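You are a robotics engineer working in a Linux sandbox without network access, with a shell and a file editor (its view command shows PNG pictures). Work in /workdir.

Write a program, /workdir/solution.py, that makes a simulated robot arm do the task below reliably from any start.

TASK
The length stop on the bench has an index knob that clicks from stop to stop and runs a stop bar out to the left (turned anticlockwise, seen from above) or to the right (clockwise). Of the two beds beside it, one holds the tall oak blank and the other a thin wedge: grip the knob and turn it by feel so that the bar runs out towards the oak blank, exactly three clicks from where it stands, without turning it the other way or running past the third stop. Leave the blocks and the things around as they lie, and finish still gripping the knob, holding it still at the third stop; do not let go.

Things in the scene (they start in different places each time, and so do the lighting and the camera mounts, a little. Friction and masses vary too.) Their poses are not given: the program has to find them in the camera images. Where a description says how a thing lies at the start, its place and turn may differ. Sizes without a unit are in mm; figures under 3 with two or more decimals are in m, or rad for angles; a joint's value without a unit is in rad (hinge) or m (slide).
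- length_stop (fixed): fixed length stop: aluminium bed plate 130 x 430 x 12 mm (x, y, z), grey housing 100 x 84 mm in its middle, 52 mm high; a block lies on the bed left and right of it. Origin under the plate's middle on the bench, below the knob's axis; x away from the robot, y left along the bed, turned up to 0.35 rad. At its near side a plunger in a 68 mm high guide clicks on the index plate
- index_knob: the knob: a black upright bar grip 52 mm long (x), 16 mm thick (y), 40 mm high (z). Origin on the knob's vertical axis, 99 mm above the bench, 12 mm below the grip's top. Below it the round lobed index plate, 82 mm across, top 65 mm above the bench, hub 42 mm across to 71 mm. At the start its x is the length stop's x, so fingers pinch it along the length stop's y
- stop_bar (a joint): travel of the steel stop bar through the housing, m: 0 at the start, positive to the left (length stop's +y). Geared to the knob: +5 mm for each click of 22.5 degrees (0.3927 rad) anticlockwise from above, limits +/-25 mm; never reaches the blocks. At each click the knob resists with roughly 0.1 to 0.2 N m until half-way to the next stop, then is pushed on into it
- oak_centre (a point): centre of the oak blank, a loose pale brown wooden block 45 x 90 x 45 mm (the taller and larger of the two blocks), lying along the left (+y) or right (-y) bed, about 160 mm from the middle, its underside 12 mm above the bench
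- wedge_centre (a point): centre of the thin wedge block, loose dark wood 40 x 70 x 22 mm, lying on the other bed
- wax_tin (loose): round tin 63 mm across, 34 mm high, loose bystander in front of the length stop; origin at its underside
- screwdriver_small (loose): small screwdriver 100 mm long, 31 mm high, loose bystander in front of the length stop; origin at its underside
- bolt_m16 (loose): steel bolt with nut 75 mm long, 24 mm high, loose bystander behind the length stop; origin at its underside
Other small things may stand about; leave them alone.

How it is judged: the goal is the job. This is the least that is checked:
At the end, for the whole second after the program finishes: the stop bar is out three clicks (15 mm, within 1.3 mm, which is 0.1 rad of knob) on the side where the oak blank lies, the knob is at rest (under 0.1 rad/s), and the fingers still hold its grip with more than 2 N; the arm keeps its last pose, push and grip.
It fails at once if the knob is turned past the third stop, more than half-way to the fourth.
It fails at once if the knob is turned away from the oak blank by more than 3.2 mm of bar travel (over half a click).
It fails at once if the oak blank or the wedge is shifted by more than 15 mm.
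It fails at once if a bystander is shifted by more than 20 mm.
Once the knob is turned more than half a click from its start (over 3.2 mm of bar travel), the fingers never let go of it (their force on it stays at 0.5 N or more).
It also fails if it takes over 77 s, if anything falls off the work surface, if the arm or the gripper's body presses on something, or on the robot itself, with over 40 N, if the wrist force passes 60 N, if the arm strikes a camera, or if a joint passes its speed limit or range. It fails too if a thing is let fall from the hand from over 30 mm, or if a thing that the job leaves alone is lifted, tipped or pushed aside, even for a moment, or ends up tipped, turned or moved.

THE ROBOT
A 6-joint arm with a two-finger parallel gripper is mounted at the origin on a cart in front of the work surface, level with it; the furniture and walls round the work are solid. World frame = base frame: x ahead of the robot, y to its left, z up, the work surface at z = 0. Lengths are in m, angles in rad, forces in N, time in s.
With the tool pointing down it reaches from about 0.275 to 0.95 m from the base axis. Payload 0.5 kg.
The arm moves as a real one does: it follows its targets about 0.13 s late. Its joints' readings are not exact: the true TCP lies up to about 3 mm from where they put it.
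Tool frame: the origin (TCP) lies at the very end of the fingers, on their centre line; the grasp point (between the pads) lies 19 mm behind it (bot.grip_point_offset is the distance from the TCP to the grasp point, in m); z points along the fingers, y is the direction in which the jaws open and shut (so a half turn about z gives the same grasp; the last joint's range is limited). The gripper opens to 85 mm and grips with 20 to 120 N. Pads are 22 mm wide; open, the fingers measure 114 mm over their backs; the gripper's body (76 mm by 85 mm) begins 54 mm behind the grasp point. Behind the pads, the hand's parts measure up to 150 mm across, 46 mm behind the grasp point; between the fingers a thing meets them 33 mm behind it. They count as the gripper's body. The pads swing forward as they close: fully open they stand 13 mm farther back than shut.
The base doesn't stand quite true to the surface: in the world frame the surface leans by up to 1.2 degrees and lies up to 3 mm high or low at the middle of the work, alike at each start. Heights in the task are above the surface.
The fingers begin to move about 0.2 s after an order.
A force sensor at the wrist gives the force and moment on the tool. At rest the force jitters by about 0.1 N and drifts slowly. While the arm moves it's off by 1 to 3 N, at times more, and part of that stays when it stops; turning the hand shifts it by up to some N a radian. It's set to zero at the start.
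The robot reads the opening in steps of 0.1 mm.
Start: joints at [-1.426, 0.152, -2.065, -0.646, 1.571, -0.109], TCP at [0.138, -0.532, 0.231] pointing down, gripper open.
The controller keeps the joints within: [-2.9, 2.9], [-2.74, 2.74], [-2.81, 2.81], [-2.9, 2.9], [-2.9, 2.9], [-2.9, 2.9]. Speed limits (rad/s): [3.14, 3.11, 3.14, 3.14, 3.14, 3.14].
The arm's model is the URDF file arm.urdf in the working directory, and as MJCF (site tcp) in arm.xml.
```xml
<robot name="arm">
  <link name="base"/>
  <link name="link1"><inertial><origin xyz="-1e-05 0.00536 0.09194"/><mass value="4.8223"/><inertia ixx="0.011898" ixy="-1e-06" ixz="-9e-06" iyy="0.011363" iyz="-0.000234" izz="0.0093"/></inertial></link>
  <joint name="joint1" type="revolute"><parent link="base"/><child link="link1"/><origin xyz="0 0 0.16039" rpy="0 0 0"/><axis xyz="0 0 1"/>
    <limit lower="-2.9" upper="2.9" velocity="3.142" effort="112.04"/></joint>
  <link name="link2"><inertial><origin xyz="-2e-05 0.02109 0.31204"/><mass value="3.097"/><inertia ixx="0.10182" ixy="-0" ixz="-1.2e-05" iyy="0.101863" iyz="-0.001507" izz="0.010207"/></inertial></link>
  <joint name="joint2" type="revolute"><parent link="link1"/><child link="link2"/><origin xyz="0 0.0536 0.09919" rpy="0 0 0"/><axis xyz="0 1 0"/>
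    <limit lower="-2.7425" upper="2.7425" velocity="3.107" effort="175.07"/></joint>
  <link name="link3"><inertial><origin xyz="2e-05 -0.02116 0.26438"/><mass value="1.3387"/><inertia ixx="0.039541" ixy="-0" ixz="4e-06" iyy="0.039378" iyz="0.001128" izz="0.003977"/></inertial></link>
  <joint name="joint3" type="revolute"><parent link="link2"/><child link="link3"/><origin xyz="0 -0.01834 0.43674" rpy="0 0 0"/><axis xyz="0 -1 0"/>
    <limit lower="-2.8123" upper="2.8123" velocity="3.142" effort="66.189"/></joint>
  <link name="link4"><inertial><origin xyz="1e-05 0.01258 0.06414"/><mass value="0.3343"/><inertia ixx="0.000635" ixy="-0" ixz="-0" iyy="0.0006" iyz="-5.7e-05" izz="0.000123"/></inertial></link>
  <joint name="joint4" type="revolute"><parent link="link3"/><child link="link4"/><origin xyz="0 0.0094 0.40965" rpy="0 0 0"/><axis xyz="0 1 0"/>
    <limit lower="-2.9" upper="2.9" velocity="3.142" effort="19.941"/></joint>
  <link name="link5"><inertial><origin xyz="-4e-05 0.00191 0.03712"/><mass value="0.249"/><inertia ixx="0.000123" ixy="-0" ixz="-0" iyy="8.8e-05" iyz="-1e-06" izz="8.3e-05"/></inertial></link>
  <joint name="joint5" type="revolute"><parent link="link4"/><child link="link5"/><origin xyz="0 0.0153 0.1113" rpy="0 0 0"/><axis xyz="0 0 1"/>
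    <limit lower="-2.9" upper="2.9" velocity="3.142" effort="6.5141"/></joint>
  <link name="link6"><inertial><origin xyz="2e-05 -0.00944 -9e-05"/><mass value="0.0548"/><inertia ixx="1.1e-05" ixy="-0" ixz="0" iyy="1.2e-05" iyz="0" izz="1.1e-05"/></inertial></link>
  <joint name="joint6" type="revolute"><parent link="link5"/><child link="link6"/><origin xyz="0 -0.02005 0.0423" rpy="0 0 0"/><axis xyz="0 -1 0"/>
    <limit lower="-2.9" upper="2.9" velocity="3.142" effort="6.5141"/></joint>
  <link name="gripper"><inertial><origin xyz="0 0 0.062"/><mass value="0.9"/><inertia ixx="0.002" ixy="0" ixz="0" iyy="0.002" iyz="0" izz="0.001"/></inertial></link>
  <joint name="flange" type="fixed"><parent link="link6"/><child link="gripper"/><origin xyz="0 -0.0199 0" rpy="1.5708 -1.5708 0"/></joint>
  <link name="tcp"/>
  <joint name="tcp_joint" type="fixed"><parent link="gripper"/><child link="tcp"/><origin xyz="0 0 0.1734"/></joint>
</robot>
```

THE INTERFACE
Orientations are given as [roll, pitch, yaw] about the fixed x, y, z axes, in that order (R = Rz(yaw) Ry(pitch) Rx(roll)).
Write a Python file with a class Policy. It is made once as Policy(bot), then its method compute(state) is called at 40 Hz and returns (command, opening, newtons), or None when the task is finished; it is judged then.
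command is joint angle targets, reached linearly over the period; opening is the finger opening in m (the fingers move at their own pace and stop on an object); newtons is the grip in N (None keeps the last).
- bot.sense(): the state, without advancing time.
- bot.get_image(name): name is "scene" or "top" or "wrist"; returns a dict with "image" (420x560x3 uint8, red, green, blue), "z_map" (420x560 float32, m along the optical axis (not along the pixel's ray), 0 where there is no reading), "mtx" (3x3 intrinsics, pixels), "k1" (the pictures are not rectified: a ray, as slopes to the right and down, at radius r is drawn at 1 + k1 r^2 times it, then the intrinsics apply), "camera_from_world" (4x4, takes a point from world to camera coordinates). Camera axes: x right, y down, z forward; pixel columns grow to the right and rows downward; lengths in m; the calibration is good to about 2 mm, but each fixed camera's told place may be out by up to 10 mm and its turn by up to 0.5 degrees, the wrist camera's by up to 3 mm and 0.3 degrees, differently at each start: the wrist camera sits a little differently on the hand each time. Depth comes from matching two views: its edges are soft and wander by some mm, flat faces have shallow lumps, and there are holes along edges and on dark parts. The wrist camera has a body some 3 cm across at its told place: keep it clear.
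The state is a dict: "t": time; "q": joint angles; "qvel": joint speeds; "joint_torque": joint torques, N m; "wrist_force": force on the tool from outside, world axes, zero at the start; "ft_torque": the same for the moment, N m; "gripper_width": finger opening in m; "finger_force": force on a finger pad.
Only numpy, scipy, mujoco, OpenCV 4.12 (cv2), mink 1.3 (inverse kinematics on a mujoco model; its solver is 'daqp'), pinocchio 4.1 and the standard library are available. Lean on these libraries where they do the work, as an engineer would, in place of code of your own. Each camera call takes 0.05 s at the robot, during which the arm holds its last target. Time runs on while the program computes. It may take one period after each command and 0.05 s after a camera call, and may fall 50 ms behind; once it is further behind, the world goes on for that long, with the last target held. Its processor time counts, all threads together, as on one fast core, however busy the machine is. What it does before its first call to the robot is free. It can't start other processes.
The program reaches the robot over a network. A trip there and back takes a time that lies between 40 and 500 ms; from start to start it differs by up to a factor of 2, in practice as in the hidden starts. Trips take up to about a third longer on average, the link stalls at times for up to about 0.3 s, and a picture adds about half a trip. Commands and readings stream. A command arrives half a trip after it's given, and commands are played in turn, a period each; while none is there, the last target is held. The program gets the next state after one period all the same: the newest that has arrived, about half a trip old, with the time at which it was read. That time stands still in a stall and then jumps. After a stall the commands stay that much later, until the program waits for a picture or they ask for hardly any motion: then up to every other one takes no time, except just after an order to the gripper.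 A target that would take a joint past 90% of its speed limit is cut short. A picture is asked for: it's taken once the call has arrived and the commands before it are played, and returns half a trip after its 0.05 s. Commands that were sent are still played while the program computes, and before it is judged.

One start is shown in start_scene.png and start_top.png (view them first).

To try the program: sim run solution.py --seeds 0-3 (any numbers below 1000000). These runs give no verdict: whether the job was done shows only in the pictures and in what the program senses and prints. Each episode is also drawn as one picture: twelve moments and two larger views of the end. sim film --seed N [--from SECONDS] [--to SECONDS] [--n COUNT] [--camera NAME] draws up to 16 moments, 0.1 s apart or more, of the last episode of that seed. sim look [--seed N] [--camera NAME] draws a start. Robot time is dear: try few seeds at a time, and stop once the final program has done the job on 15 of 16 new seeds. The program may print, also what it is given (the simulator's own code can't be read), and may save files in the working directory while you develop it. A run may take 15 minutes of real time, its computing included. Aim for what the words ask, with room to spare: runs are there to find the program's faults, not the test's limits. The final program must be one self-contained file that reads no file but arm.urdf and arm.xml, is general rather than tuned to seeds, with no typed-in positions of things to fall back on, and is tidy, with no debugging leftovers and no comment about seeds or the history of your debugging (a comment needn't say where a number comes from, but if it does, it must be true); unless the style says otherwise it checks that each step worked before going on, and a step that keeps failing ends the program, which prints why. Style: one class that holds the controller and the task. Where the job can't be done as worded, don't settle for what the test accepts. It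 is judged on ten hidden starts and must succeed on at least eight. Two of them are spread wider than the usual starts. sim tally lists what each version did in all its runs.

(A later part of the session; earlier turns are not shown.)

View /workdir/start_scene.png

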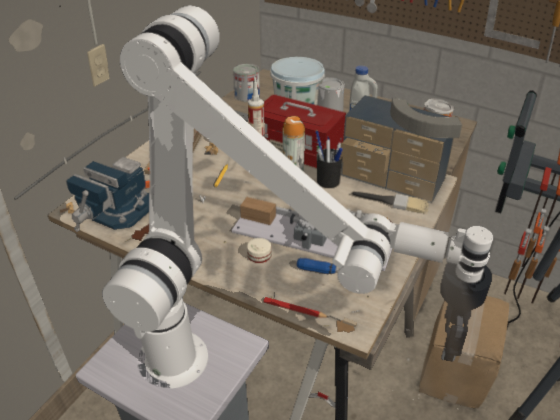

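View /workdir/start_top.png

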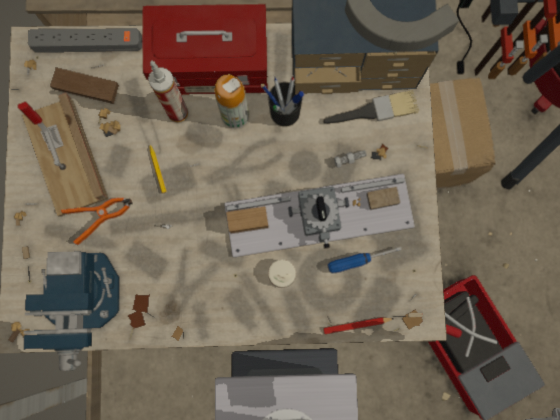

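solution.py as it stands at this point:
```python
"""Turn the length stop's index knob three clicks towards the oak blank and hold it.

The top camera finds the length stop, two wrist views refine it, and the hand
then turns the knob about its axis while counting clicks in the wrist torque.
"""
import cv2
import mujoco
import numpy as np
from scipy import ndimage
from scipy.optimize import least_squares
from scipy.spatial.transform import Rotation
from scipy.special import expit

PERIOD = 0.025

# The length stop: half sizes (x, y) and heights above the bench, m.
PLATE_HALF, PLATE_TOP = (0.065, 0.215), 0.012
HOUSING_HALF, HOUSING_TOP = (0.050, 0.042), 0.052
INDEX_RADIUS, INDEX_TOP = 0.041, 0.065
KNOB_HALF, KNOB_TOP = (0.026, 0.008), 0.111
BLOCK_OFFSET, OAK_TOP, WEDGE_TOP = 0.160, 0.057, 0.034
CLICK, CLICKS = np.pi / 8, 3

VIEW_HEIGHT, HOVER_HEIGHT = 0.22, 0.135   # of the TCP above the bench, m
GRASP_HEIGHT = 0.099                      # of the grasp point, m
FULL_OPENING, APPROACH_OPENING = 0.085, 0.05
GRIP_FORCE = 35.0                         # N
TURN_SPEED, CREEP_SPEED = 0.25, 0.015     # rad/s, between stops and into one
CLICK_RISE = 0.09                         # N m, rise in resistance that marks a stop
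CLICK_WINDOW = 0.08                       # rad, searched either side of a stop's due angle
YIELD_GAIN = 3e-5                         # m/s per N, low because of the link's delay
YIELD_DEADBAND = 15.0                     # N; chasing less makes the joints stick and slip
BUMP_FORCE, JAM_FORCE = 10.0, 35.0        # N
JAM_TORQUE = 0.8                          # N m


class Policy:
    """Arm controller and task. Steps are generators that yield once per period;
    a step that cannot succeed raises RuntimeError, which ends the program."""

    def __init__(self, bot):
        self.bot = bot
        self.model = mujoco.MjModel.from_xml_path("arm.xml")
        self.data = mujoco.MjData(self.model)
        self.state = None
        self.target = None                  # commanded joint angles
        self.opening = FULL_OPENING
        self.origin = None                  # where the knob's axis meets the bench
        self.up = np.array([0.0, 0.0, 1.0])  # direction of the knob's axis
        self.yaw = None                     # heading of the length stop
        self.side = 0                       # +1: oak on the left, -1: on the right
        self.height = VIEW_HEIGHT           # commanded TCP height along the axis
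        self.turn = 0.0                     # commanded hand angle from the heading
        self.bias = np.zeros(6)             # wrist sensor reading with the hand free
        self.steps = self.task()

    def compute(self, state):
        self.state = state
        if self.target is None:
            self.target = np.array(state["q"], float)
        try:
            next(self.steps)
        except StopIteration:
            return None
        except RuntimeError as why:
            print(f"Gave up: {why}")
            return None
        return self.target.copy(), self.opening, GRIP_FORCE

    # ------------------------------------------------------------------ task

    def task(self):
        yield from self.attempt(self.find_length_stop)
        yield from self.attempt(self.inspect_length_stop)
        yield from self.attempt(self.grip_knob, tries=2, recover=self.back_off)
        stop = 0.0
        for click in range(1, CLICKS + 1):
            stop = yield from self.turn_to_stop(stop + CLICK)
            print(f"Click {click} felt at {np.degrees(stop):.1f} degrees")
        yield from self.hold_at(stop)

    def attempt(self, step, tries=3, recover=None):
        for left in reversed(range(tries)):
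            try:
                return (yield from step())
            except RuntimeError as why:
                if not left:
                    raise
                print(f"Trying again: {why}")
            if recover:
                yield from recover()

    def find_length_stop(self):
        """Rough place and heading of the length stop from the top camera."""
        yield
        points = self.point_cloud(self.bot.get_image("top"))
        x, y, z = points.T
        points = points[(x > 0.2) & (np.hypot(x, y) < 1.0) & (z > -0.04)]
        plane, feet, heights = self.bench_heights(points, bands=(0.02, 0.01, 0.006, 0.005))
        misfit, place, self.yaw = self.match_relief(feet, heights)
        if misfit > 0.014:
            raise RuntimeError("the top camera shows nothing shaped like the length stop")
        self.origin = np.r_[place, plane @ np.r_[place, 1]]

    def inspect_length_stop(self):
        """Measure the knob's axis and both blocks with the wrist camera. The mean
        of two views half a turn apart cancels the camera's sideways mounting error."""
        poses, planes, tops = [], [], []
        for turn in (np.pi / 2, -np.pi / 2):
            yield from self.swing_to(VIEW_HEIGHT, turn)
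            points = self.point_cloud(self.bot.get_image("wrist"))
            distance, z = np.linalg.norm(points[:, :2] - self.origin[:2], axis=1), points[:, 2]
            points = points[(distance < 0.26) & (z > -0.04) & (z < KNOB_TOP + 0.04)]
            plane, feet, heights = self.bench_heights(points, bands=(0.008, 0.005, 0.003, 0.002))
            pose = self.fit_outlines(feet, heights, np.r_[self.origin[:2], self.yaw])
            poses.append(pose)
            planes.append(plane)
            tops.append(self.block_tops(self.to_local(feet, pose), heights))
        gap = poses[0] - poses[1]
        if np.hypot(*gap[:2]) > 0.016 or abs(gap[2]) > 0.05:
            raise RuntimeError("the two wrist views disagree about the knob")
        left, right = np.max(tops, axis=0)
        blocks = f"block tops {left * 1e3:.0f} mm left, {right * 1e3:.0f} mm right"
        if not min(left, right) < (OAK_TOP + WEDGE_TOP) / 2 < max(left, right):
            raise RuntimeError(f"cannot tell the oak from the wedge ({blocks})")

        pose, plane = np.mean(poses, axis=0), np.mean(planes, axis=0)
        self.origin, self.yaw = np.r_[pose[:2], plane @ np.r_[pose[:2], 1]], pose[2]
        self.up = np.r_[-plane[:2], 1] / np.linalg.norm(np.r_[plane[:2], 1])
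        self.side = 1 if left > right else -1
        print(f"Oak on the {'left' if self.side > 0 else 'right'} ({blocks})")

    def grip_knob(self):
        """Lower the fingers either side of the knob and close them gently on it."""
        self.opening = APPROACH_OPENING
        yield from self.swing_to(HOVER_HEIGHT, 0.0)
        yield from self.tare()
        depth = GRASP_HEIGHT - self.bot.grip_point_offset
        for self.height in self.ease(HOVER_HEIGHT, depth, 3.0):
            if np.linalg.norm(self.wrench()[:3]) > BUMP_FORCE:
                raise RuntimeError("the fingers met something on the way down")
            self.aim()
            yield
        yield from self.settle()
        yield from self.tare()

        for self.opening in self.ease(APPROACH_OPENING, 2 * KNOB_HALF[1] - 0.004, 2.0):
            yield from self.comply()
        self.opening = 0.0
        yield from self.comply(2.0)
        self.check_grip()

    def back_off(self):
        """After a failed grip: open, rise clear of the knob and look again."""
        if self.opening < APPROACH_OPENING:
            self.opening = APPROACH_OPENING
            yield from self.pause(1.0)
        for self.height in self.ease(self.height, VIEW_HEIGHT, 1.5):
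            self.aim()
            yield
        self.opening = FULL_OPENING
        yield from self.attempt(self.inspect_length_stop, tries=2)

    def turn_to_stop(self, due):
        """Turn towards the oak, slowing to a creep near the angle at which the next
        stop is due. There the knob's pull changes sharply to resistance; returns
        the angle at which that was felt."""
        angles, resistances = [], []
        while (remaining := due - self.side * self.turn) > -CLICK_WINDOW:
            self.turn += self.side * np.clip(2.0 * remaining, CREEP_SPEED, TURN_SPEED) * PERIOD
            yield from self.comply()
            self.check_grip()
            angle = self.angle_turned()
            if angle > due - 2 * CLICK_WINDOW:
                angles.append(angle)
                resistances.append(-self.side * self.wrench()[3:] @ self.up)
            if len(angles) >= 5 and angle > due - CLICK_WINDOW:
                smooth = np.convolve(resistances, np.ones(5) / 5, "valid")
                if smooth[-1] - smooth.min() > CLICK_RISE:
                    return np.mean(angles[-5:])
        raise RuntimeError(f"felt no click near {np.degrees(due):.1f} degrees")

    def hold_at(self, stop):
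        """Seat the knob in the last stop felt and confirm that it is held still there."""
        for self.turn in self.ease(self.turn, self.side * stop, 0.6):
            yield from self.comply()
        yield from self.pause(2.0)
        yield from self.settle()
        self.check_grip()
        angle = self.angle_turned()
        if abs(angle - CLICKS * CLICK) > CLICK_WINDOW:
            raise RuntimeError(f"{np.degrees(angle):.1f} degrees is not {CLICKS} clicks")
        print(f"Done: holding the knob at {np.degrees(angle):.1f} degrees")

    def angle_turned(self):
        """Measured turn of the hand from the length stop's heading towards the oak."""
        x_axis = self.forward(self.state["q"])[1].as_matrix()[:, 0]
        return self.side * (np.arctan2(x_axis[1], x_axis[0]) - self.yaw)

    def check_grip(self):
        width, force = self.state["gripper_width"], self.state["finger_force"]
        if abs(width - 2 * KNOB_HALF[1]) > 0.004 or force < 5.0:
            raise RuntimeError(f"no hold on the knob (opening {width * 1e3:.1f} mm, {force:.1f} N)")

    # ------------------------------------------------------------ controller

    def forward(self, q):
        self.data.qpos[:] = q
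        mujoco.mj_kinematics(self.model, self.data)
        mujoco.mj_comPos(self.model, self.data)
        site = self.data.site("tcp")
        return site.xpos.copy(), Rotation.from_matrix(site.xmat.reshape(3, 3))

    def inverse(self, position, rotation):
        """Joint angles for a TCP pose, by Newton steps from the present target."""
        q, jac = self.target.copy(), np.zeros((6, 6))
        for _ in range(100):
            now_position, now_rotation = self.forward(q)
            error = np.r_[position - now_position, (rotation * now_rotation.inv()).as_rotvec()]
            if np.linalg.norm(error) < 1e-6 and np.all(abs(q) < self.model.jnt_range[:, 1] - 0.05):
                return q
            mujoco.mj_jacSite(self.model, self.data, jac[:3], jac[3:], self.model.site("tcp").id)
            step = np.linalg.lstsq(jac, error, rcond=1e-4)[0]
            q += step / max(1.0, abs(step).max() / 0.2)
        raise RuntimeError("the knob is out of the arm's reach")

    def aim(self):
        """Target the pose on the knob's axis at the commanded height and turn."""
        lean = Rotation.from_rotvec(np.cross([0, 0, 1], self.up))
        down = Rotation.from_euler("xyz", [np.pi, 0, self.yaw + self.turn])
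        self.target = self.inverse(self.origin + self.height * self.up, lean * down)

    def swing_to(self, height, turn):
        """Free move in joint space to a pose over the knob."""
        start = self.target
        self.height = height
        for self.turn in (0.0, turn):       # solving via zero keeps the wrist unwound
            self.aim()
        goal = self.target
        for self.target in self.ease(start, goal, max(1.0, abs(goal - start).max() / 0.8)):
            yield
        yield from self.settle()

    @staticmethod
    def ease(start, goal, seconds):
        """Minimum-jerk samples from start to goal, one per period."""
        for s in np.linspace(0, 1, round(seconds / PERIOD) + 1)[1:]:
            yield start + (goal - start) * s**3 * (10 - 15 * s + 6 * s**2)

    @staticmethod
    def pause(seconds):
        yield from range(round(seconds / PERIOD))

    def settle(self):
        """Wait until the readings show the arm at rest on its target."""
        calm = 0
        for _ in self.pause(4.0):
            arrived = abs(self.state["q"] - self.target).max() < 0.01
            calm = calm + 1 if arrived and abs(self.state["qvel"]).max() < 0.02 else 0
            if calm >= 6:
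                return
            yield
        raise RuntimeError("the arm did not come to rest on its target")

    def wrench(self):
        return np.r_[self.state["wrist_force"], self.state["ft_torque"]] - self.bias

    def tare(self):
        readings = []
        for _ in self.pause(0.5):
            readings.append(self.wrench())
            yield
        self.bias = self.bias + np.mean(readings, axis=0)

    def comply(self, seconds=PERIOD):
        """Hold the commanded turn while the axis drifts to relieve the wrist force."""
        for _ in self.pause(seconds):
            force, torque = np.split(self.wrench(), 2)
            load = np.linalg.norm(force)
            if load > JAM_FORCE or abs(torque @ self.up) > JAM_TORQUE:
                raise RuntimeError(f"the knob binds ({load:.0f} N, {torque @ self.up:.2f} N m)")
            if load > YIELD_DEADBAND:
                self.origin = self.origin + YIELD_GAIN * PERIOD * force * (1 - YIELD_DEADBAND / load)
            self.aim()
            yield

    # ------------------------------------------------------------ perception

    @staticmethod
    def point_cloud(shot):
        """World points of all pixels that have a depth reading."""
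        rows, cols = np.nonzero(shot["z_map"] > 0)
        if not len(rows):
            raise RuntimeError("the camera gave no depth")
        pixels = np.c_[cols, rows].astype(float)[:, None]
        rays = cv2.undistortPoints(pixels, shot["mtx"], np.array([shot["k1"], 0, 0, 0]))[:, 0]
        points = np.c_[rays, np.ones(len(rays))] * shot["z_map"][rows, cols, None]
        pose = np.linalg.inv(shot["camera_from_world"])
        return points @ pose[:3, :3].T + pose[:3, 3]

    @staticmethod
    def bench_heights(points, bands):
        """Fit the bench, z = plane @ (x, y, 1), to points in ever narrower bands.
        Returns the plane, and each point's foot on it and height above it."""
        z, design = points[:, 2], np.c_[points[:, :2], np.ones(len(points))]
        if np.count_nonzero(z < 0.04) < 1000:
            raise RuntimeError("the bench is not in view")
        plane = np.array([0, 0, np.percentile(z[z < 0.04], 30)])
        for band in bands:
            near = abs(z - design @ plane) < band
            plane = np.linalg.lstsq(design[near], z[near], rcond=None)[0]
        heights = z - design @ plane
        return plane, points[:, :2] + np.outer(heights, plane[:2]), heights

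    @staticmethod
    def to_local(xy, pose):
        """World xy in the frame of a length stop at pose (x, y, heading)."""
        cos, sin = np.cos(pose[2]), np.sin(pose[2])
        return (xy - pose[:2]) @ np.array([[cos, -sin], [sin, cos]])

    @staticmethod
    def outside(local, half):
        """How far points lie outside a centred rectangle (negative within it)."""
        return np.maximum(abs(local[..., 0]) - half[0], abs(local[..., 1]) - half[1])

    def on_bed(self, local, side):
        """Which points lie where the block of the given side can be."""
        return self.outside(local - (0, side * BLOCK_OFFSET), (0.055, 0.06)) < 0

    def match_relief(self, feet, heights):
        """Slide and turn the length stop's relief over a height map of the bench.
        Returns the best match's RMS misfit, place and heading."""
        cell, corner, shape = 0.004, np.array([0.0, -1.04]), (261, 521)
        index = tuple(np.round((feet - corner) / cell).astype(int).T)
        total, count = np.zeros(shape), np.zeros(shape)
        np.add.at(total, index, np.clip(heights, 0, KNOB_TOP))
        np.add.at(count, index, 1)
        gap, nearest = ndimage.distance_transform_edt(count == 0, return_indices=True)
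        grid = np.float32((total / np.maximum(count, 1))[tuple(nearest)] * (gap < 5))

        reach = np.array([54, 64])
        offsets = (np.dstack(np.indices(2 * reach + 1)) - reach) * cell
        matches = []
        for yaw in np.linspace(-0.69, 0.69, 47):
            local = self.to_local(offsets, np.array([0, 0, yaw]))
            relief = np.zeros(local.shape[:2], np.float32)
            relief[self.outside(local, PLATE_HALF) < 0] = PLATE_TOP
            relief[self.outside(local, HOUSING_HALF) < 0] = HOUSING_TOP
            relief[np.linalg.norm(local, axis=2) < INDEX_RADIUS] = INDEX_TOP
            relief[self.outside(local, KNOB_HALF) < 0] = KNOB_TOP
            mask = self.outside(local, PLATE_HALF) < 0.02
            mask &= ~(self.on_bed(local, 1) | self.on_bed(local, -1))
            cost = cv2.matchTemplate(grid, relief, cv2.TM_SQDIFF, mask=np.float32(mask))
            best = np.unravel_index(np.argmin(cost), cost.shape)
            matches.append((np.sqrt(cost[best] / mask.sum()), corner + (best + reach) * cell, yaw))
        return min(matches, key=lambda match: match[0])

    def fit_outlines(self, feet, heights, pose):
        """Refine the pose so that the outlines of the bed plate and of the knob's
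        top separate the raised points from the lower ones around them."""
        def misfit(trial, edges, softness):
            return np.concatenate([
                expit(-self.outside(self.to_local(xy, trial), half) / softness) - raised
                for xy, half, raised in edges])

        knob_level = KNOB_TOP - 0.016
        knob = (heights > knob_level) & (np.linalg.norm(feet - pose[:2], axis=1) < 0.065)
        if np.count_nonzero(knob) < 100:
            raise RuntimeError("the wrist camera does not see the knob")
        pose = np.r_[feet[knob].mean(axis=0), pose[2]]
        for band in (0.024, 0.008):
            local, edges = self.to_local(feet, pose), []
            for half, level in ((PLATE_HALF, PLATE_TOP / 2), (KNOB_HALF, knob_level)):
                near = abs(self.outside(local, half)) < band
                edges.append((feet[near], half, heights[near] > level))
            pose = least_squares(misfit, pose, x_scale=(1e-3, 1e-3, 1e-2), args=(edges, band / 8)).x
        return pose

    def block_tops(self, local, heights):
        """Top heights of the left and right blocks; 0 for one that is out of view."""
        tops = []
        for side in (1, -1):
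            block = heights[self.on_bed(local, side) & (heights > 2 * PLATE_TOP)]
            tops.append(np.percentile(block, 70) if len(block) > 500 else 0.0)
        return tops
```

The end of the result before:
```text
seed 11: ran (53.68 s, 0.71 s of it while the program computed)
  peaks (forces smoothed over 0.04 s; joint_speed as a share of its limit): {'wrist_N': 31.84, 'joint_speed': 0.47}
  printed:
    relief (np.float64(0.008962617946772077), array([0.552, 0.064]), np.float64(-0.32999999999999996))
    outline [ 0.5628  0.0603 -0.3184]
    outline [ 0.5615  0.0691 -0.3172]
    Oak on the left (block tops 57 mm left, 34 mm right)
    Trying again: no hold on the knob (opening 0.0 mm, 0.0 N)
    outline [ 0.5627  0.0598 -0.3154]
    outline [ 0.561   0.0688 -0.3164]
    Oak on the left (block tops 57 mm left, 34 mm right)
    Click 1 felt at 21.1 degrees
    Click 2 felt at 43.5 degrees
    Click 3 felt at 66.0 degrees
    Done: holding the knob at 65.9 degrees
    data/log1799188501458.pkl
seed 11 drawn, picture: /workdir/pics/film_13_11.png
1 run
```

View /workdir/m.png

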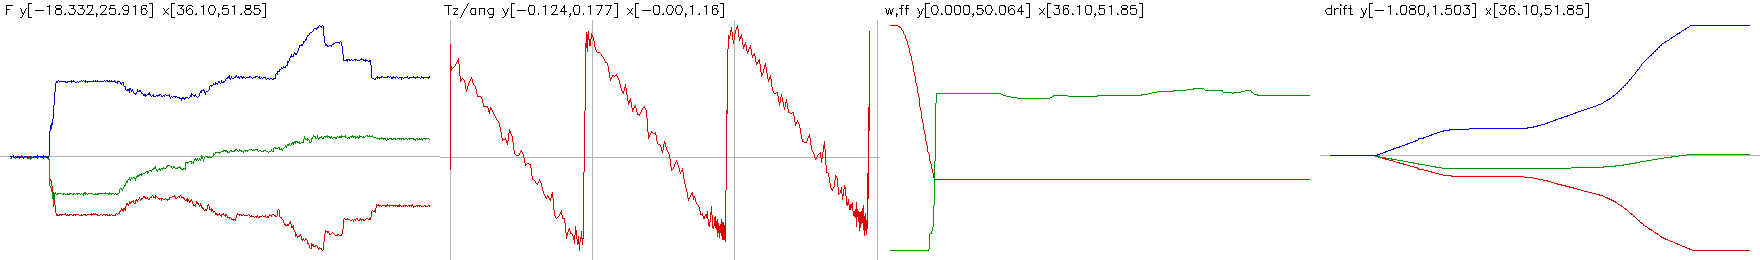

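```bash
cd /workdir; sed -i 's/JAM_FORCE = 10.0, 35.0/JAM_FORCE = 10.0, 45.0/' solution.py; sim run solution.py --seeds 100-103; sim run solution.py --seeds 104-107
```

```text
seed 100: ran (33.34 s, 0.62 s of it while the program computed)
  peaks (forces smoothed over 0.04 s; joint_speed as a share of its limit): {'wrist_N': 7.94, 'joint_speed': 0.45}
  printed:
    Oak on the left (block tops 57 mm left, 34 mm right)
    Click 1 felt at 22.5 degrees
    Click 2 felt at 45.0 degrees
    Click 3 felt at 67.5 degrees
    Done: holding the knob at 67.7 degrees
seed 101: ran (32.82 s, 0.64 s of it while the program computed)
  peaks (forces smoothed over 0.04 s; joint_speed as a share of its limit): {'wrist_N': 7.84, 'joint_speed': 0.45}
  printed:
    Oak on the right (block tops 34 mm left, 57 mm right)
    Click 1 felt at 22.5 degrees
    Click 2 felt at 45.0 degrees
    Click 3 felt at 67.5 degrees
    Done: holding the knob at 67.6 degrees
seed 102: ran (33.14 s, 0.59 s of it while the program computed)
  peaks (forces smoothed over 0.04 s; joint_speed as a share of its limit): {'wrist_N': 7.65, 'joint_speed': 0.47}
  printed:
    Oak on the right (block tops 34 mm left, 57 mm right)
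    Click 1 felt at 22.5 degrees
    Click 2 felt at 45.0 degrees
    Click 3 felt at 67.6 degrees
    Done: holding the knob at 67.7 degrees
seed 103: ran (34.19 s, 0.57 s of it while the program computed)
  peaks (forces smoothed over 0.04 s; joint_speed as a share of its limit): {'wrist_N': 10.96, 'joint_speed': 0.45}
  printed:
    Oak on the left (block tops 57 mm left, 34 mm right)
    Click 1 felt at 22.5 degrees
    Click 2 felt at 45.0 degrees
    Click 3 felt at 67.5 degrees
    Done: holding the knob at 67.6 degrees
seed 100 drawn, picture: /workdir/pics/film_17_100.png
seed 101 drawn, picture: /workdir/pics/film_17_101.png
seed 102 drawn, picture: /workdir/pics/film_17_102.png
seed 103 drawn, picture: /workdir/pics/film_17_103.png
4 run
seed 104: ran (33.93 s, 0.73 s of it while the program computed)
  peaks (forces smoothed over 0.04 s; joint_speed as a share of its limit): {'wrist_N': 7.62, 'joint_speed': 0.48}
  printed:
    Oak on the left (block tops 57 mm left, 34 mm right)
    Click 1 felt at 22.4 degrees
    Click 2 felt at 44.9 degrees
    Click 3 felt at 67.4 degrees
    Done: holding the knob at 67.5 degrees
seed 105: ran (33.78 s, 0.53 s of it while the program computed)
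  peaks (forces smoothed over 0.04 s; joint_speed as a share of its limit): {'wrist_N': 9.22, 'joint_speed': 0.47}
  printed:
    Oak on the right (block tops 34 mm left, 57 mm right)
    Click 1 felt at 22.6 degrees
    Click 2 felt at 45.1 degrees
    Click 3 felt at 67.6 degrees
    Done: holding the knob at 67.7 degrees
seed 106: ran (33.84 s, 0.56 s of it while the program computed)
  peaks (forces smoothed over 0.04 s; joint_speed as a share of its limit): {'wrist_N': 10.21, 'joint_speed': 0.45}
  printed:
    Oak on the left (block tops 57 mm left, 34 mm right)
    Click 1 felt at 22.5 degrees
    Click 2 felt at 45.0 degrees
    Click 3 felt at 67.5 degrees
    Done: holding the knob at 67.7 degrees
seed 107: ran (33.38 s, 0.68 s of it while the program computed)
  peaks (forces smoothed over 0.04 s; joint_speed as a share of its limit): {'wrist_N': 6.97, 'joint_speed': 0.45}
  printed:
    Oak on the right (block tops 34 mm left, 57 mm right)
    Click 1 felt at 22.6 degrees
    Click 2 felt at 45.1 degrees
    Click 3 felt at 67.6 degrees
    Done: holding the knob at 67.8 degrees
seed 104 drawn, picture: /workdir/pics/film_21_104.png
seed 105 drawn, picture: /workdir/pics/film_21_105.png
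seed 106 drawn, picture: /workdir/pics/film_21_106.png
seed 107 drawn, picture: /workdir/pics/film_21_107.png
4 run
```

```bash
cd /workdir; sim run solution.py --seeds 108-111 | grep -v drawn; sim run solution.py --seeds 112-115 | grep -v drawn; python -c "
import cv2,glob,numpy as np
for n,b in(('a',100),('b',108)):
  I=[]
  for s in range(b,b+8):
    im=cv2.imread(glob.glob(f'pics/film_*_{s}.png')[0])[675:].copy();cv2.putText(im,str(s),(10,50),0,1.1,(0,0,255),2);I.append(cv2.resize(im,None,fx=.8,fy=.8,interpolation=cv2.INTER_AREA))
  cv2.imwrite(f'pics/ends_{n}.png',np.vstack([np.hstack(I[i:i+2]) for i in range(0,8,2)]))
"; sim tally
```

View /workdir/pics/ends_a.png

View /workdir/pics/ends_b.png

```text
seed 108: ran (33.16 s, 0.57 s of it while the program computed)
  peaks (forces smoothed over 0.04 s; joint_speed as a share of its limit): {'wrist_N': 7.0, 'joint_speed': 0.45}
  printed:
    Oak on the right (block tops 34 mm left, 57 mm right)
    Click 1 felt at 22.4 degrees
    Click 2 felt at 44.9 degrees
    Click 3 felt at 67.4 degrees
    Done: holding the knob at 67.5 degrees
seed 109: ran (32.54 s, 0.56 s of it while the program computed)
  peaks (forces smoothed over 0.04 s; joint_speed as a share of its limit): {'wrist_N': 8.28, 'joint_speed': 0.45}
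  printed:
    Oak on the left (block tops 57 mm left, 34 mm right)
    Click 1 felt at 22.5 degrees
    Click 2 felt at 45.0 degrees
    Click 3 felt at 67.5 degrees
    Done: holding the knob at 67.7 degrees
seed 110: ran (32.76 s, 0.71 s of it while the program computed)
  peaks (forces smoothed over 0.04 s; joint_speed as a share of its limit): {'wrist_N': 7.29, 'joint_speed': 0.45}
  printed:
    Oak on the left (block tops 57 mm left, 34 mm right)
    Click 1 felt at 22.5 degrees
    Click 2 felt at 45.0 degrees
    Click 3 felt at 67.5 degrees
    Done: holding the knob at 67.6 degrees
seed 111: ran (32.39 s, 0.6 s of it while the program computed)
  peaks (forces smoothed over 0.04 s; joint_speed as a share of its limit): {'wrist_N': 11.89, 'joint_speed': 0.45}
  printed:
    Oak on the left (block tops 57 mm left, 34 mm right)
    Click 1 felt at 22.3 degrees
    Click 2 felt at 44.8 degrees
    Click 3 felt at 67.3 degrees
    Done: holding the knob at 67.5 degrees
4 run
seed 112: ran (32.96 s, 0.58 s of it while the program computed)
  peaks (forces smoothed over 0.04 s; joint_speed as a share of its limit): {'wrist_N': 6.04, 'joint_speed': 0.47}
  printed:
    Oak on the left (block tops 57 mm left, 34 mm right)
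    Click 1 felt at 22.3 degrees
    Click 2 felt at 44.8 degrees
    Click 3 felt at 67.3 degrees
    Done: holding the knob at 67.4 degrees
seed 113: ran (33.24 s, 0.73 s of it while the program computed)
  peaks (forces smoothed over 0.04 s; joint_speed as a share of its limit): {'wrist_N': 12.58, 'joint_speed': 0.45}
  printed:
    Oak on the right (block tops 34 mm left, 57 mm right)
    Click 1 felt at 22.5 degrees
    Click 2 felt at 45.0 degrees
    Click 3 felt at 67.5 degrees
    Done: holding the knob at 67.5 degrees
seed 114: ran (33.47 s, 0.73 s of it while the program computed)
  peaks (forces smoothed over 0.04 s; joint_speed as a share of its limit): {'wrist_N': 7.2, 'joint_speed': 0.45}
  printed:
    Oak on the left (block tops 57 mm left, 34 mm right)
    Click 1 felt at 22.5 degrees
    Click 2 felt at 45.0 degrees
    Click 3 felt at 67.5 degrees
    Done: holding the knob at 67.6 degrees
seed 115: ran (32.78 s, 0.36 s of it while the program computed)
  peaks (forces smoothed over 0.04 s; joint_speed as a share of its limit): {'wrist_N': 6.88, 'joint_speed': 0.45}
  printed:
    Oak on the right (block tops 34 mm left, 57 mm right)
    Click 1 felt at 22.4 degrees
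    Click 2 felt at 44.9 degrees
    Click 3 felt at 67.4 degrees
    Done: holding the knob at 67.5 degrees
4 run
version 1, cap.py: 2 runs, on seeds 0-1; peak wrist force 0 N, highest fall 0 mm, largest shift of a thing to be left alone 0 mm
version 2, base.py: 2 runs, on seeds 2-3; peak wrist force 1 N, highest fall 0 mm, largest shift of a thing to be left alone 0 mm
version 3, dev.py: 3 runs, on seeds 4-6; peak wrist force 16 N, highest fall 0 mm, largest shift of a thing to be left alone 0 mm
version 4, dev.py: 4 runs, on seeds 7-10; peak wrist force 12 N, highest fall 0 mm, largest shift of a thing to be left alone 0 mm
version 5, fault.py: 1 runs, on seeds 11; peak wrist force 1 N, highest fall 0 mm, largest shift of a thing to be left alone 0 mm
version 6, fault.py: 1 runs, on seeds 11; peak wrist force 32 N, highest fall 0 mm, largest shift of a thing to be left alone 0 mm
version 7, solution.py as it stands: 16 runs, on seeds 100-115; peak wrist force 13 N, highest fall 0 mm, largest shift of a thing to be left alone 0 mm
```

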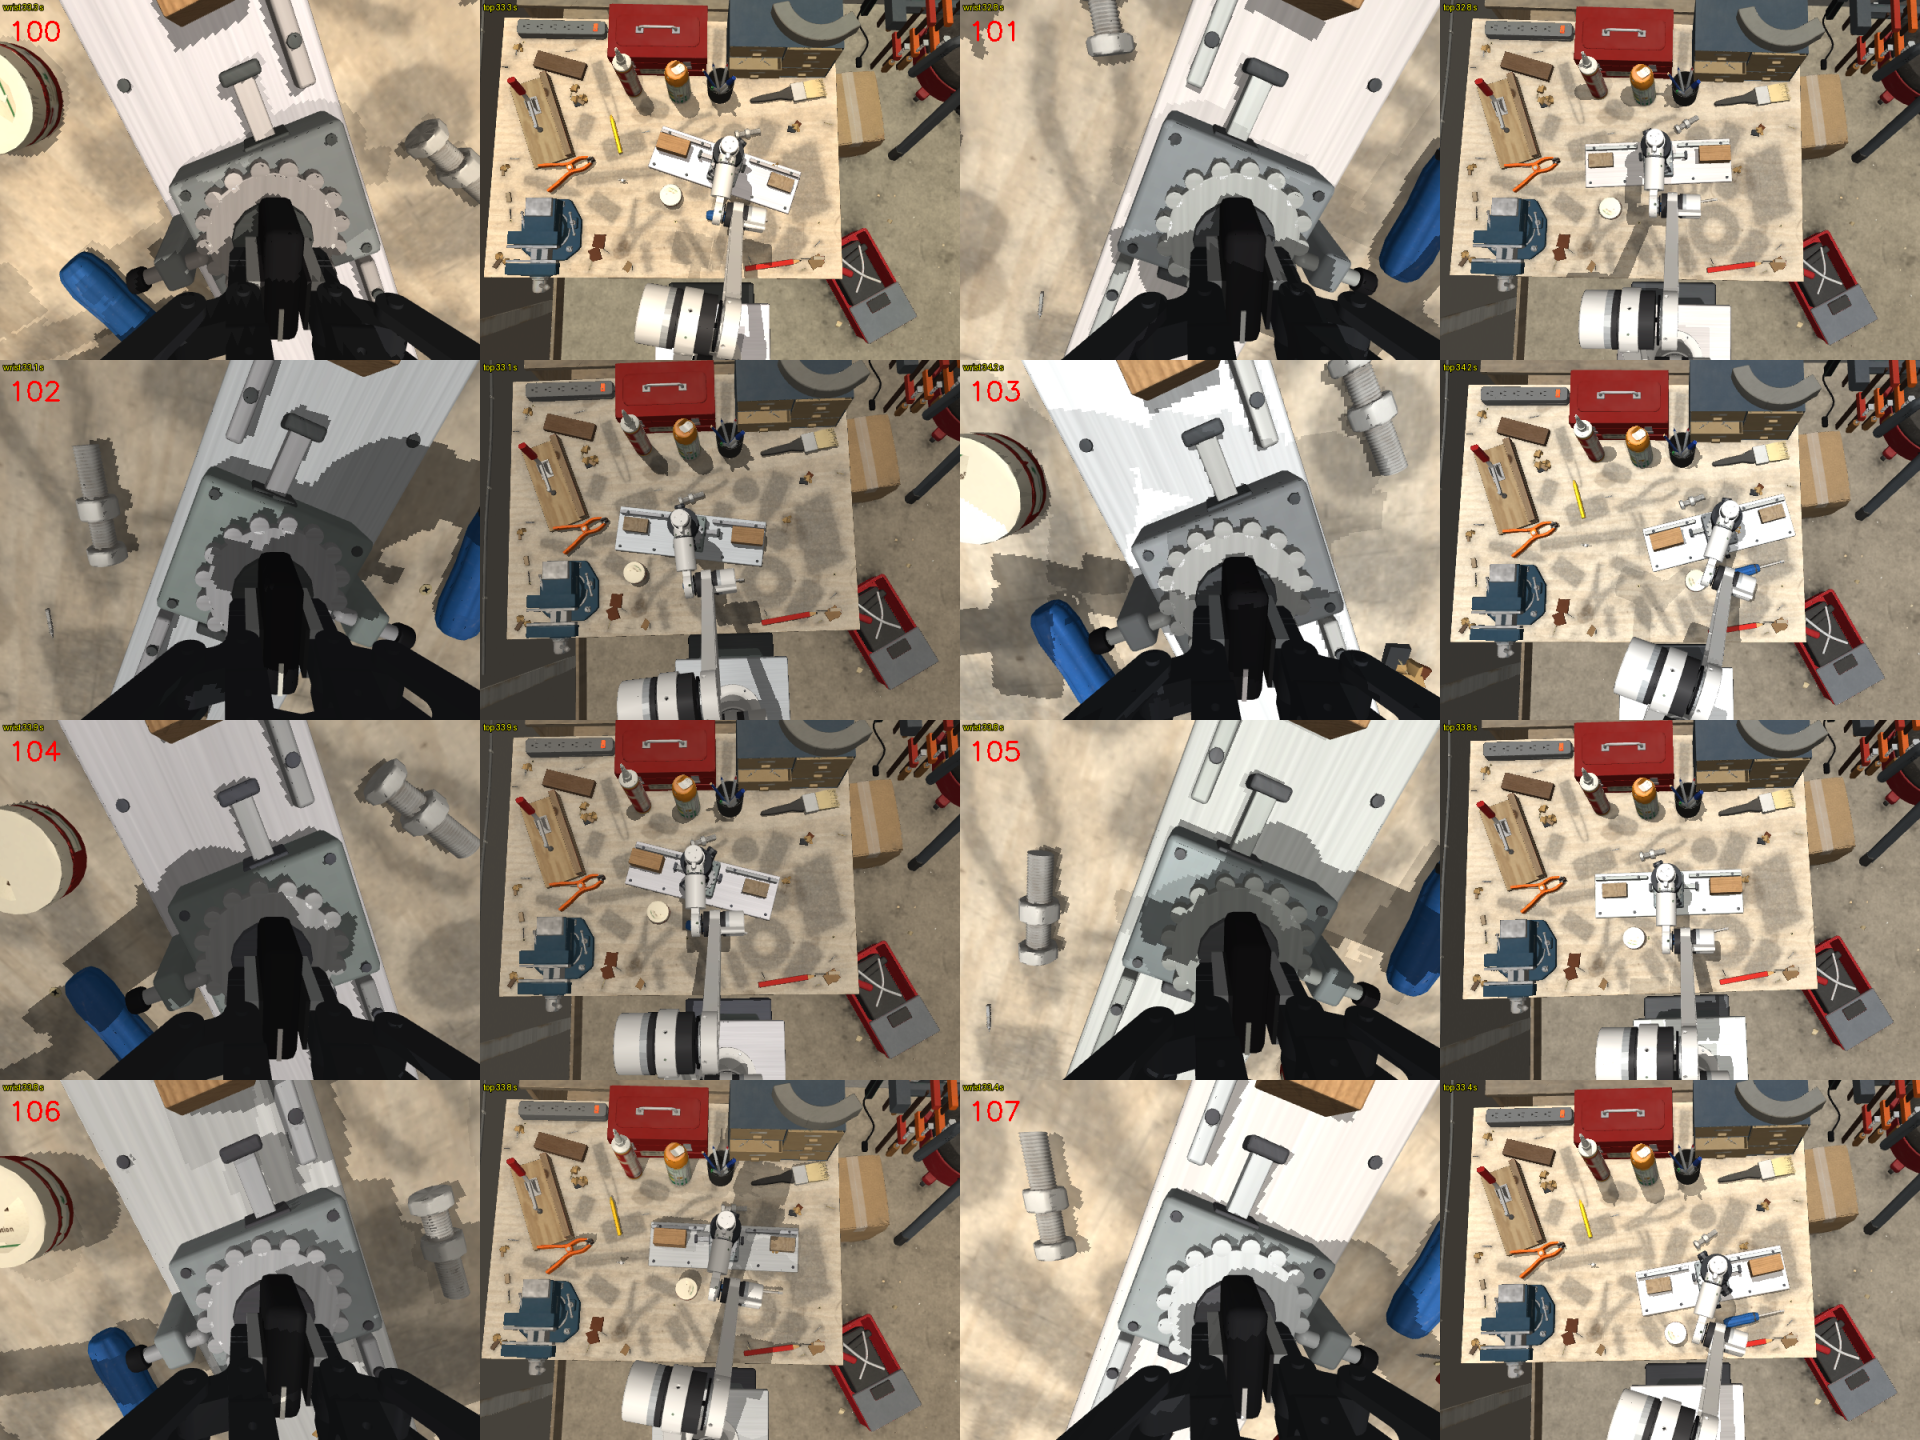

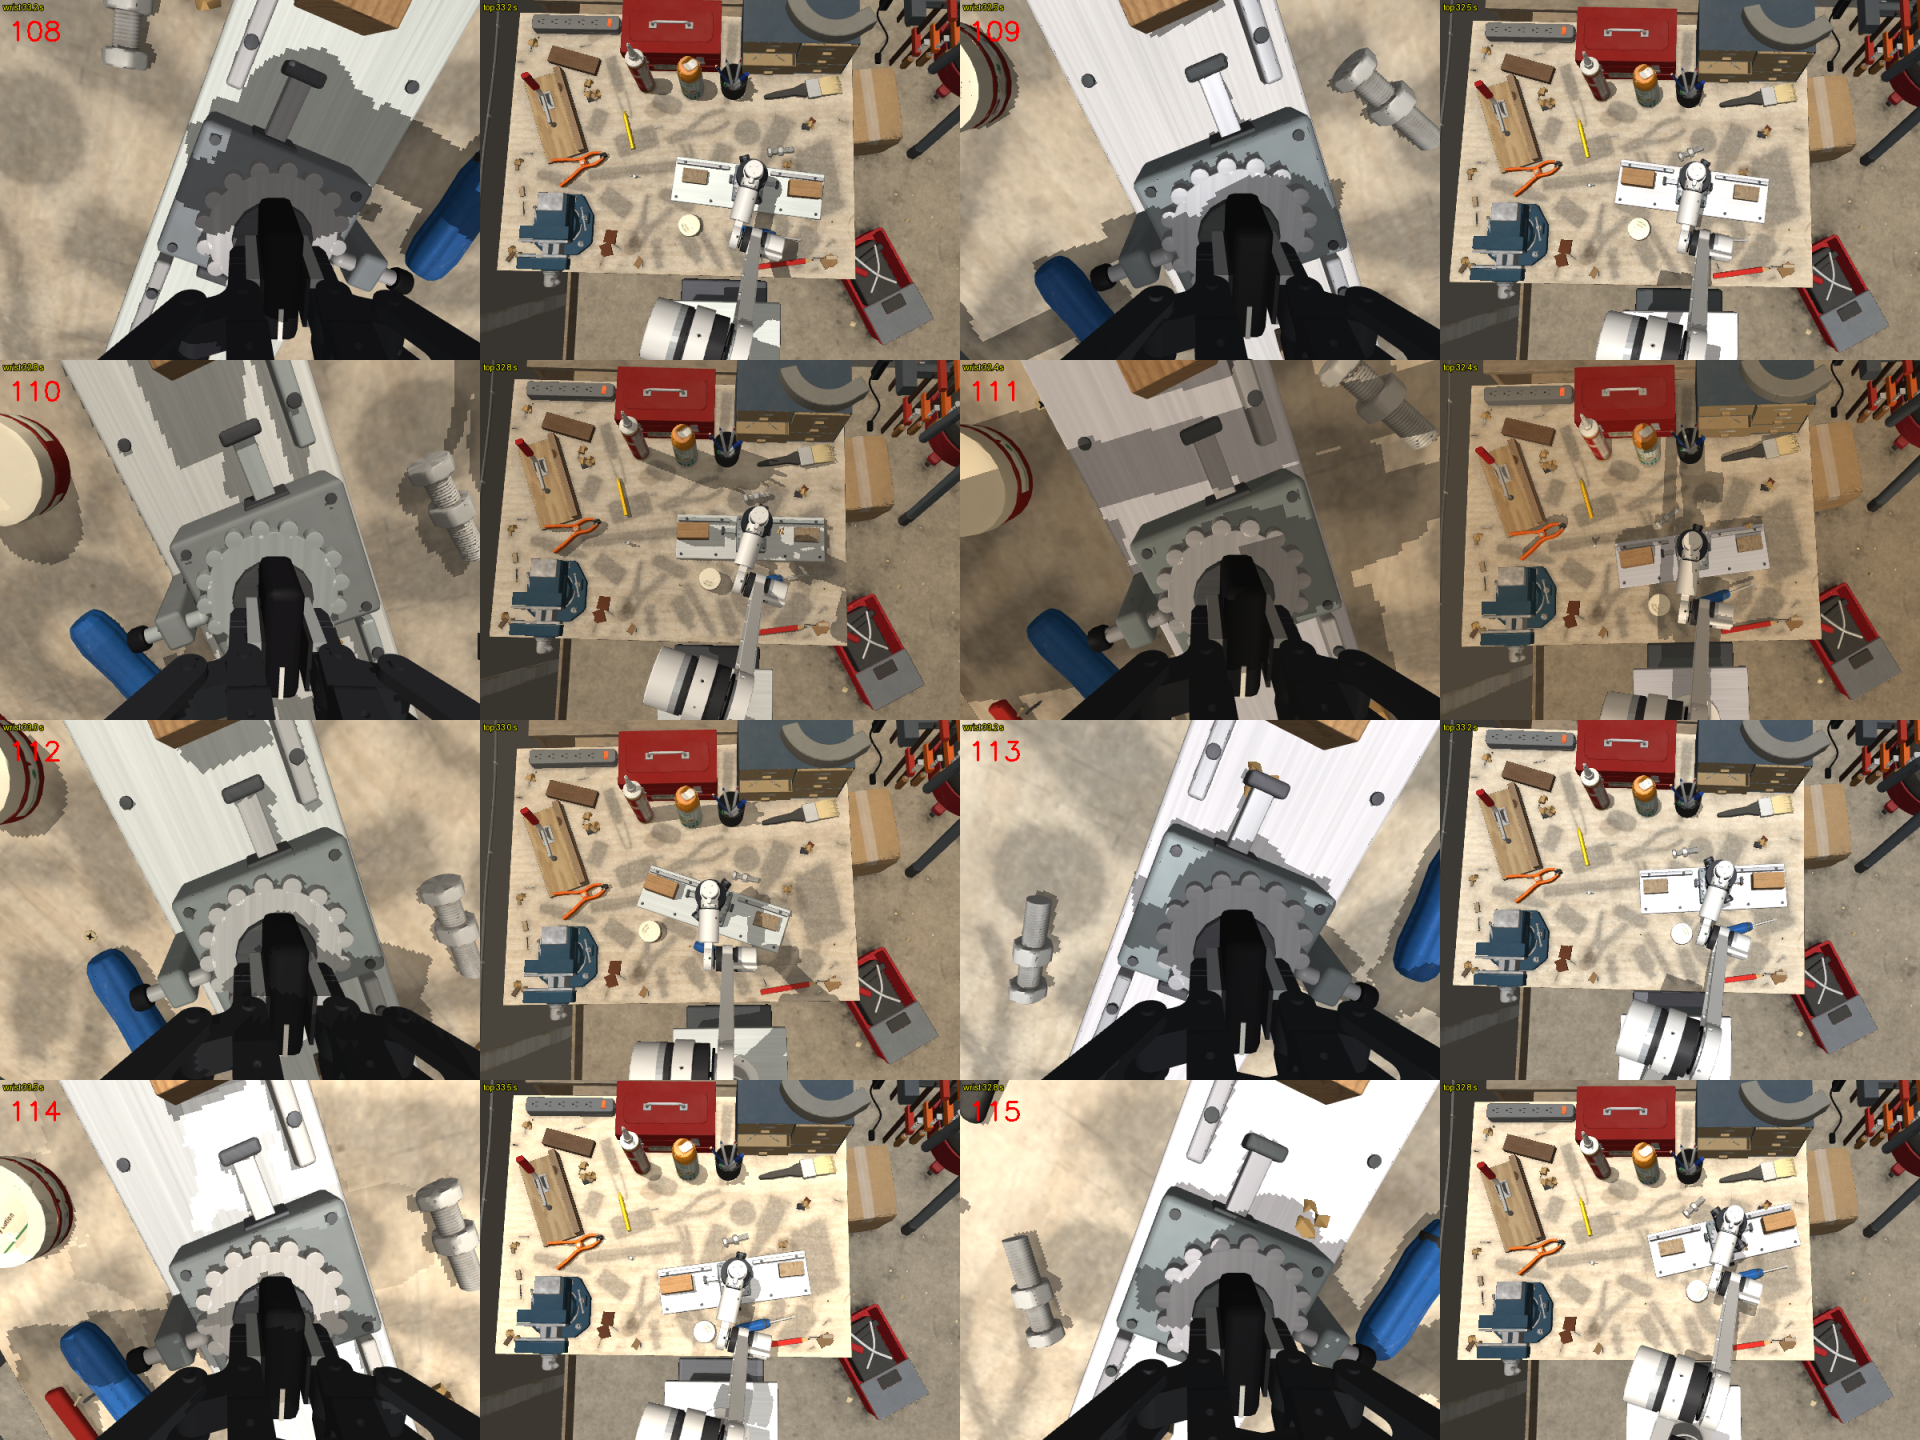

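```bash
cd /workdir; rm -rf cap.py base.py dev.py fault.py wrap.py plot.py util.py t1.py t2.py m.png data __pycache__; sed -n 1,200p solution.py; sim tally | tail -1; ls
```

```text
"""Turn the length stop's index knob three clicks towards the oak blank and hold it.

The top camera finds the length stop, two wrist views refine it, and the hand
then turns the knob about its axis while counting clicks in the wrist torque.
"""
import cv2
import mujoco
import numpy as np
from scipy import ndimage
from scipy.optimize import least_squares
from scipy.spatial.transform import Rotation
from scipy.special import expit

PERIOD = 0.025

# The length stop: half sizes (x, y) and heights above the bench, m.
PLATE_HALF, PLATE_TOP = (0.065, 0.215), 0.012
HOUSING_HALF, HOUSING_TOP = (0.050, 0.042), 0.052
INDEX_RADIUS, INDEX_TOP = 0.041, 0.065
KNOB_HALF, KNOB_TOP = (0.026, 0.008), 0.111
BLOCK_OFFSET, OAK_TOP, WEDGE_TOP = 0.160, 0.057, 0.034
CLICK, CLICKS = np.pi / 8, 3

VIEW_HEIGHT, HOVER_HEIGHT = 0.22, 0.135   # of the TCP above the bench, m
GRASP_HEIGHT = 0.099                      # of the grasp point, m
FULL_OPENING, APPROACH_OPENING = 0.085, 0.05
GRIP_FORCE = 35.0                         # N
TURN_SPEED, CREEP_SPEED = 0.25, 0.015     # rad/s, between stops and into one
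CLICK_RISE = 0.09                         # N m, rise in resistance that marks a stop
CLICK_WINDOW = 0.08                       # rad, searched either side of a stop's due angle
YIELD_GAIN = 3e-5                         # m/s per N, low because of the link's delay
YIELD_DEADBAND = 15.0                     # N; chasing less makes the joints stick and slip
BUMP_FORCE, JAM_FORCE = 10.0, 45.0        # N
JAM_TORQUE = 0.8                          # N m


class Policy:
    """Arm controller and task. Steps are generators that yield once per period;
    a step that cannot succeed raises RuntimeError, which ends the program."""

    def __init__(self, bot):
        self.bot = bot
        self.model = mujoco.MjModel.from_xml_path("arm.xml")
        self.data = mujoco.MjData(self.model)
        self.state = None
        self.target = None                  # commanded joint angles
        self.opening = FULL_OPENING
        self.origin = None                  # where the knob's axis meets the bench
        self.up = np.array([0.0, 0.0, 1.0])  # direction of the knob's axis
        self.yaw = None                     # heading of the length stop
        self.side = 0                       # +1: oak on the left, -1: on the right
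        self.height = VIEW_HEIGHT           # commanded TCP height along the axis
        self.turn = 0.0                     # commanded hand angle from the heading
        self.bias = np.zeros(6)             # wrist sensor reading with the hand free
        self.steps = self.task()

    def compute(self, state):
        self.state = state
        if self.target is None:
            self.target = np.array(state["q"], float)
        try:
            next(self.steps)
        except StopIteration:
            return None
        except RuntimeError as why:
            print(f"Gave up: {why}")
            return None
        return self.target.copy(), self.opening, GRIP_FORCE

    # ------------------------------------------------------------------ task

    def task(self):
        yield from self.attempt(self.find_length_stop)
        yield from self.attempt(self.inspect_length_stop)
        yield from self.attempt(self.grip_knob, tries=2, recover=self.back_off)
        stop = 0.0
        for click in range(1, CLICKS + 1):
            stop = yield from self.turn_to_stop(stop + CLICK)
            print(f"Click {click} felt at {np.degrees(stop):.1f} degrees")
        yield from self.hold_at(stop)

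    def attempt(self, step, tries=3, recover=None):
        for left in reversed(range(tries)):
            try:
                return (yield from step())
            except RuntimeError as why:
                if not left:
                    raise
                print(f"Trying again: {why}")
            if recover:
                yield from recover()

    def find_length_stop(self):
        """Rough place and heading of the length stop from the top camera."""
        yield
        points = self.point_cloud(self.bot.get_image("top"))
        x, y, z = points.T
        points = points[(x > 0.2) & (np.hypot(x, y) < 1.0) & (z > -0.04)]
        plane, feet, heights = self.bench_heights(points, bands=(0.02, 0.01, 0.006, 0.005))
        misfit, place, self.yaw = self.match_relief(feet, heights)
        if misfit > 0.014:
            raise RuntimeError("the top camera shows nothing shaped like the length stop")
        self.origin = np.r_[place, plane @ np.r_[place, 1]]

    def inspect_length_stop(self):
        """Measure the knob's axis and both blocks with the wrist camera. The mean
        of two views half a turn apart cancels the camera's sideways mounting error."""
        poses, planes, tops = [], [], []
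        for turn in (np.pi / 2, -np.pi / 2):
            yield from self.swing_to(VIEW_HEIGHT, turn)
            points = self.point_cloud(self.bot.get_image("wrist"))
            distance, z = np.linalg.norm(points[:, :2] - self.origin[:2], axis=1), points[:, 2]
            points = points[(distance < 0.26) & (z > -0.04) & (z < KNOB_TOP + 0.04)]
            plane, feet, heights = self.bench_heights(points, bands=(0.008, 0.005, 0.003, 0.002))
            pose = self.fit_outlines(feet, heights, np.r_[self.origin[:2], self.yaw])
            poses.append(pose)
            planes.append(plane)
            tops.append(self.block_tops(self.to_local(feet, pose), heights))
        gap = poses[0] - poses[1]
        if np.hypot(*gap[:2]) > 0.016 or abs(gap[2]) > 0.05:
            raise RuntimeError("the two wrist views disagree about the knob")
        left, right = np.max(tops, axis=0)
        blocks = f"block tops {left * 1e3:.0f} mm left, {right * 1e3:.0f} mm right"
        if not min(left, right) < (OAK_TOP + WEDGE_TOP) / 2 < max(left, right):
            raise RuntimeError(f"cannot tell the oak from the wedge ({blocks})")

        pose, plane = np.mean(poses, axis=0), np.mean(planes, axis=0)
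        self.origin, self.yaw = np.r_[pose[:2], plane @ np.r_[pose[:2], 1]], pose[2]
        self.up = np.r_[-plane[:2], 1] / np.linalg.norm(np.r_[plane[:2], 1])
        self.side = 1 if left > right else -1
        print(f"Oak on the {'left' if self.side > 0 else 'right'} ({blocks})")

    def grip_knob(self):
        """Lower the fingers either side of the knob and close them gently on it."""
        self.opening = APPROACH_OPENING
        yield from self.swing_to(HOVER_HEIGHT, 0.0)
        yield from self.tare()
        depth = GRASP_HEIGHT - self.bot.grip_point_offset
        for self.height in self.ease(HOVER_HEIGHT, depth, 3.0):
            if np.linalg.norm(self.wrench()[:3]) > BUMP_FORCE:
                raise RuntimeError("the fingers met something on the way down")
            self.aim()
            yield
        yield from self.settle()
        yield from self.tare()

        for self.opening in self.ease(APPROACH_OPENING, 2 * KNOB_HALF[1] - 0.004, 2.0):
            yield from self.comply()
        self.opening = 0.0
        yield from self.comply(2.0)
        self.check_grip()

    def back_off(self):
        """After a failed grip: open, rise clear of the knob and look again."""
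        if self.opening < APPROACH_OPENING:
            self.opening = APPROACH_OPENING
            yield from self.pause(1.0)
        for self.height in self.ease(self.height, VIEW_HEIGHT, 1.5):
            self.aim()
            yield
        self.opening = FULL_OPENING
        yield from self.attempt(self.inspect_length_stop, tries=2)

    def turn_to_stop(self, due):
        """Turn towards the oak, slowing to a creep near the angle at which the next
        stop is due. There the knob's pull changes sharply to resistance; returns
        the angle at which that was felt."""
        angles, resistances = [], []
        while (remaining := due - self.side * self.turn) > -CLICK_WINDOW:
            self.turn += self.side * np.clip(2.0 * remaining, CREEP_SPEED, TURN_SPEED) * PERIOD
            yield from self.comply()
            self.check_grip()
            angle = self.angle_turned()
            if angle > due - 2 * CLICK_WINDOW:
                angles.append(angle)
                resistances.append(-self.side * self.wrench()[3:] @ self.up)
            if len(angles) >= 5 and angle > due - CLICK_WINDOW:
                smooth = np.convolve(resistances, np.ones(5) / 5, "valid")
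                if smooth[-1] - smooth.min() > CLICK_RISE:
                    return np.mean(angles[-5:])
        raise RuntimeError(f"felt no click near {np.degrees(due):.1f} degrees")

    def hold_at(self, stop):
        """Seat the knob in the last stop felt and confirm that it is held still there."""
        for self.turn in self.ease(self.turn, self.side * stop, 0.6):
            yield from self.comply()
        yield from self.pause(2.0)
        yield from self.settle()
        self.check_grip()
        angle = self.angle_turned()
        if abs(angle - CLICKS * CLICK) > CLICK_WINDOW:
            raise RuntimeError(f"{np.degrees(angle):.1f} degrees is not {CLICKS} clicks")
        print(f"Done: holding the knob at {np.degrees(angle):.1f} degrees")

    def angle_turned(self):
        """Measured turn of the hand from the length stop's heading towards the oak."""
        x_axis = self.forward(self.state["q"])[1].as_matrix()[:, 0]
        return self.side * (np.arctan2(x_axis[1], x_axis[0]) - self.yaw)

    def check_grip(self):
version 7, solution.py as it stands: 16 runs, on seeds 100-115; peak wrist force 13 N, highest fall 0 mm, largest shift of a thing to be left alone 0 mm
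arm.urdf
arm.xml
pics
solution.py
start_scene.png
start_top.png
```

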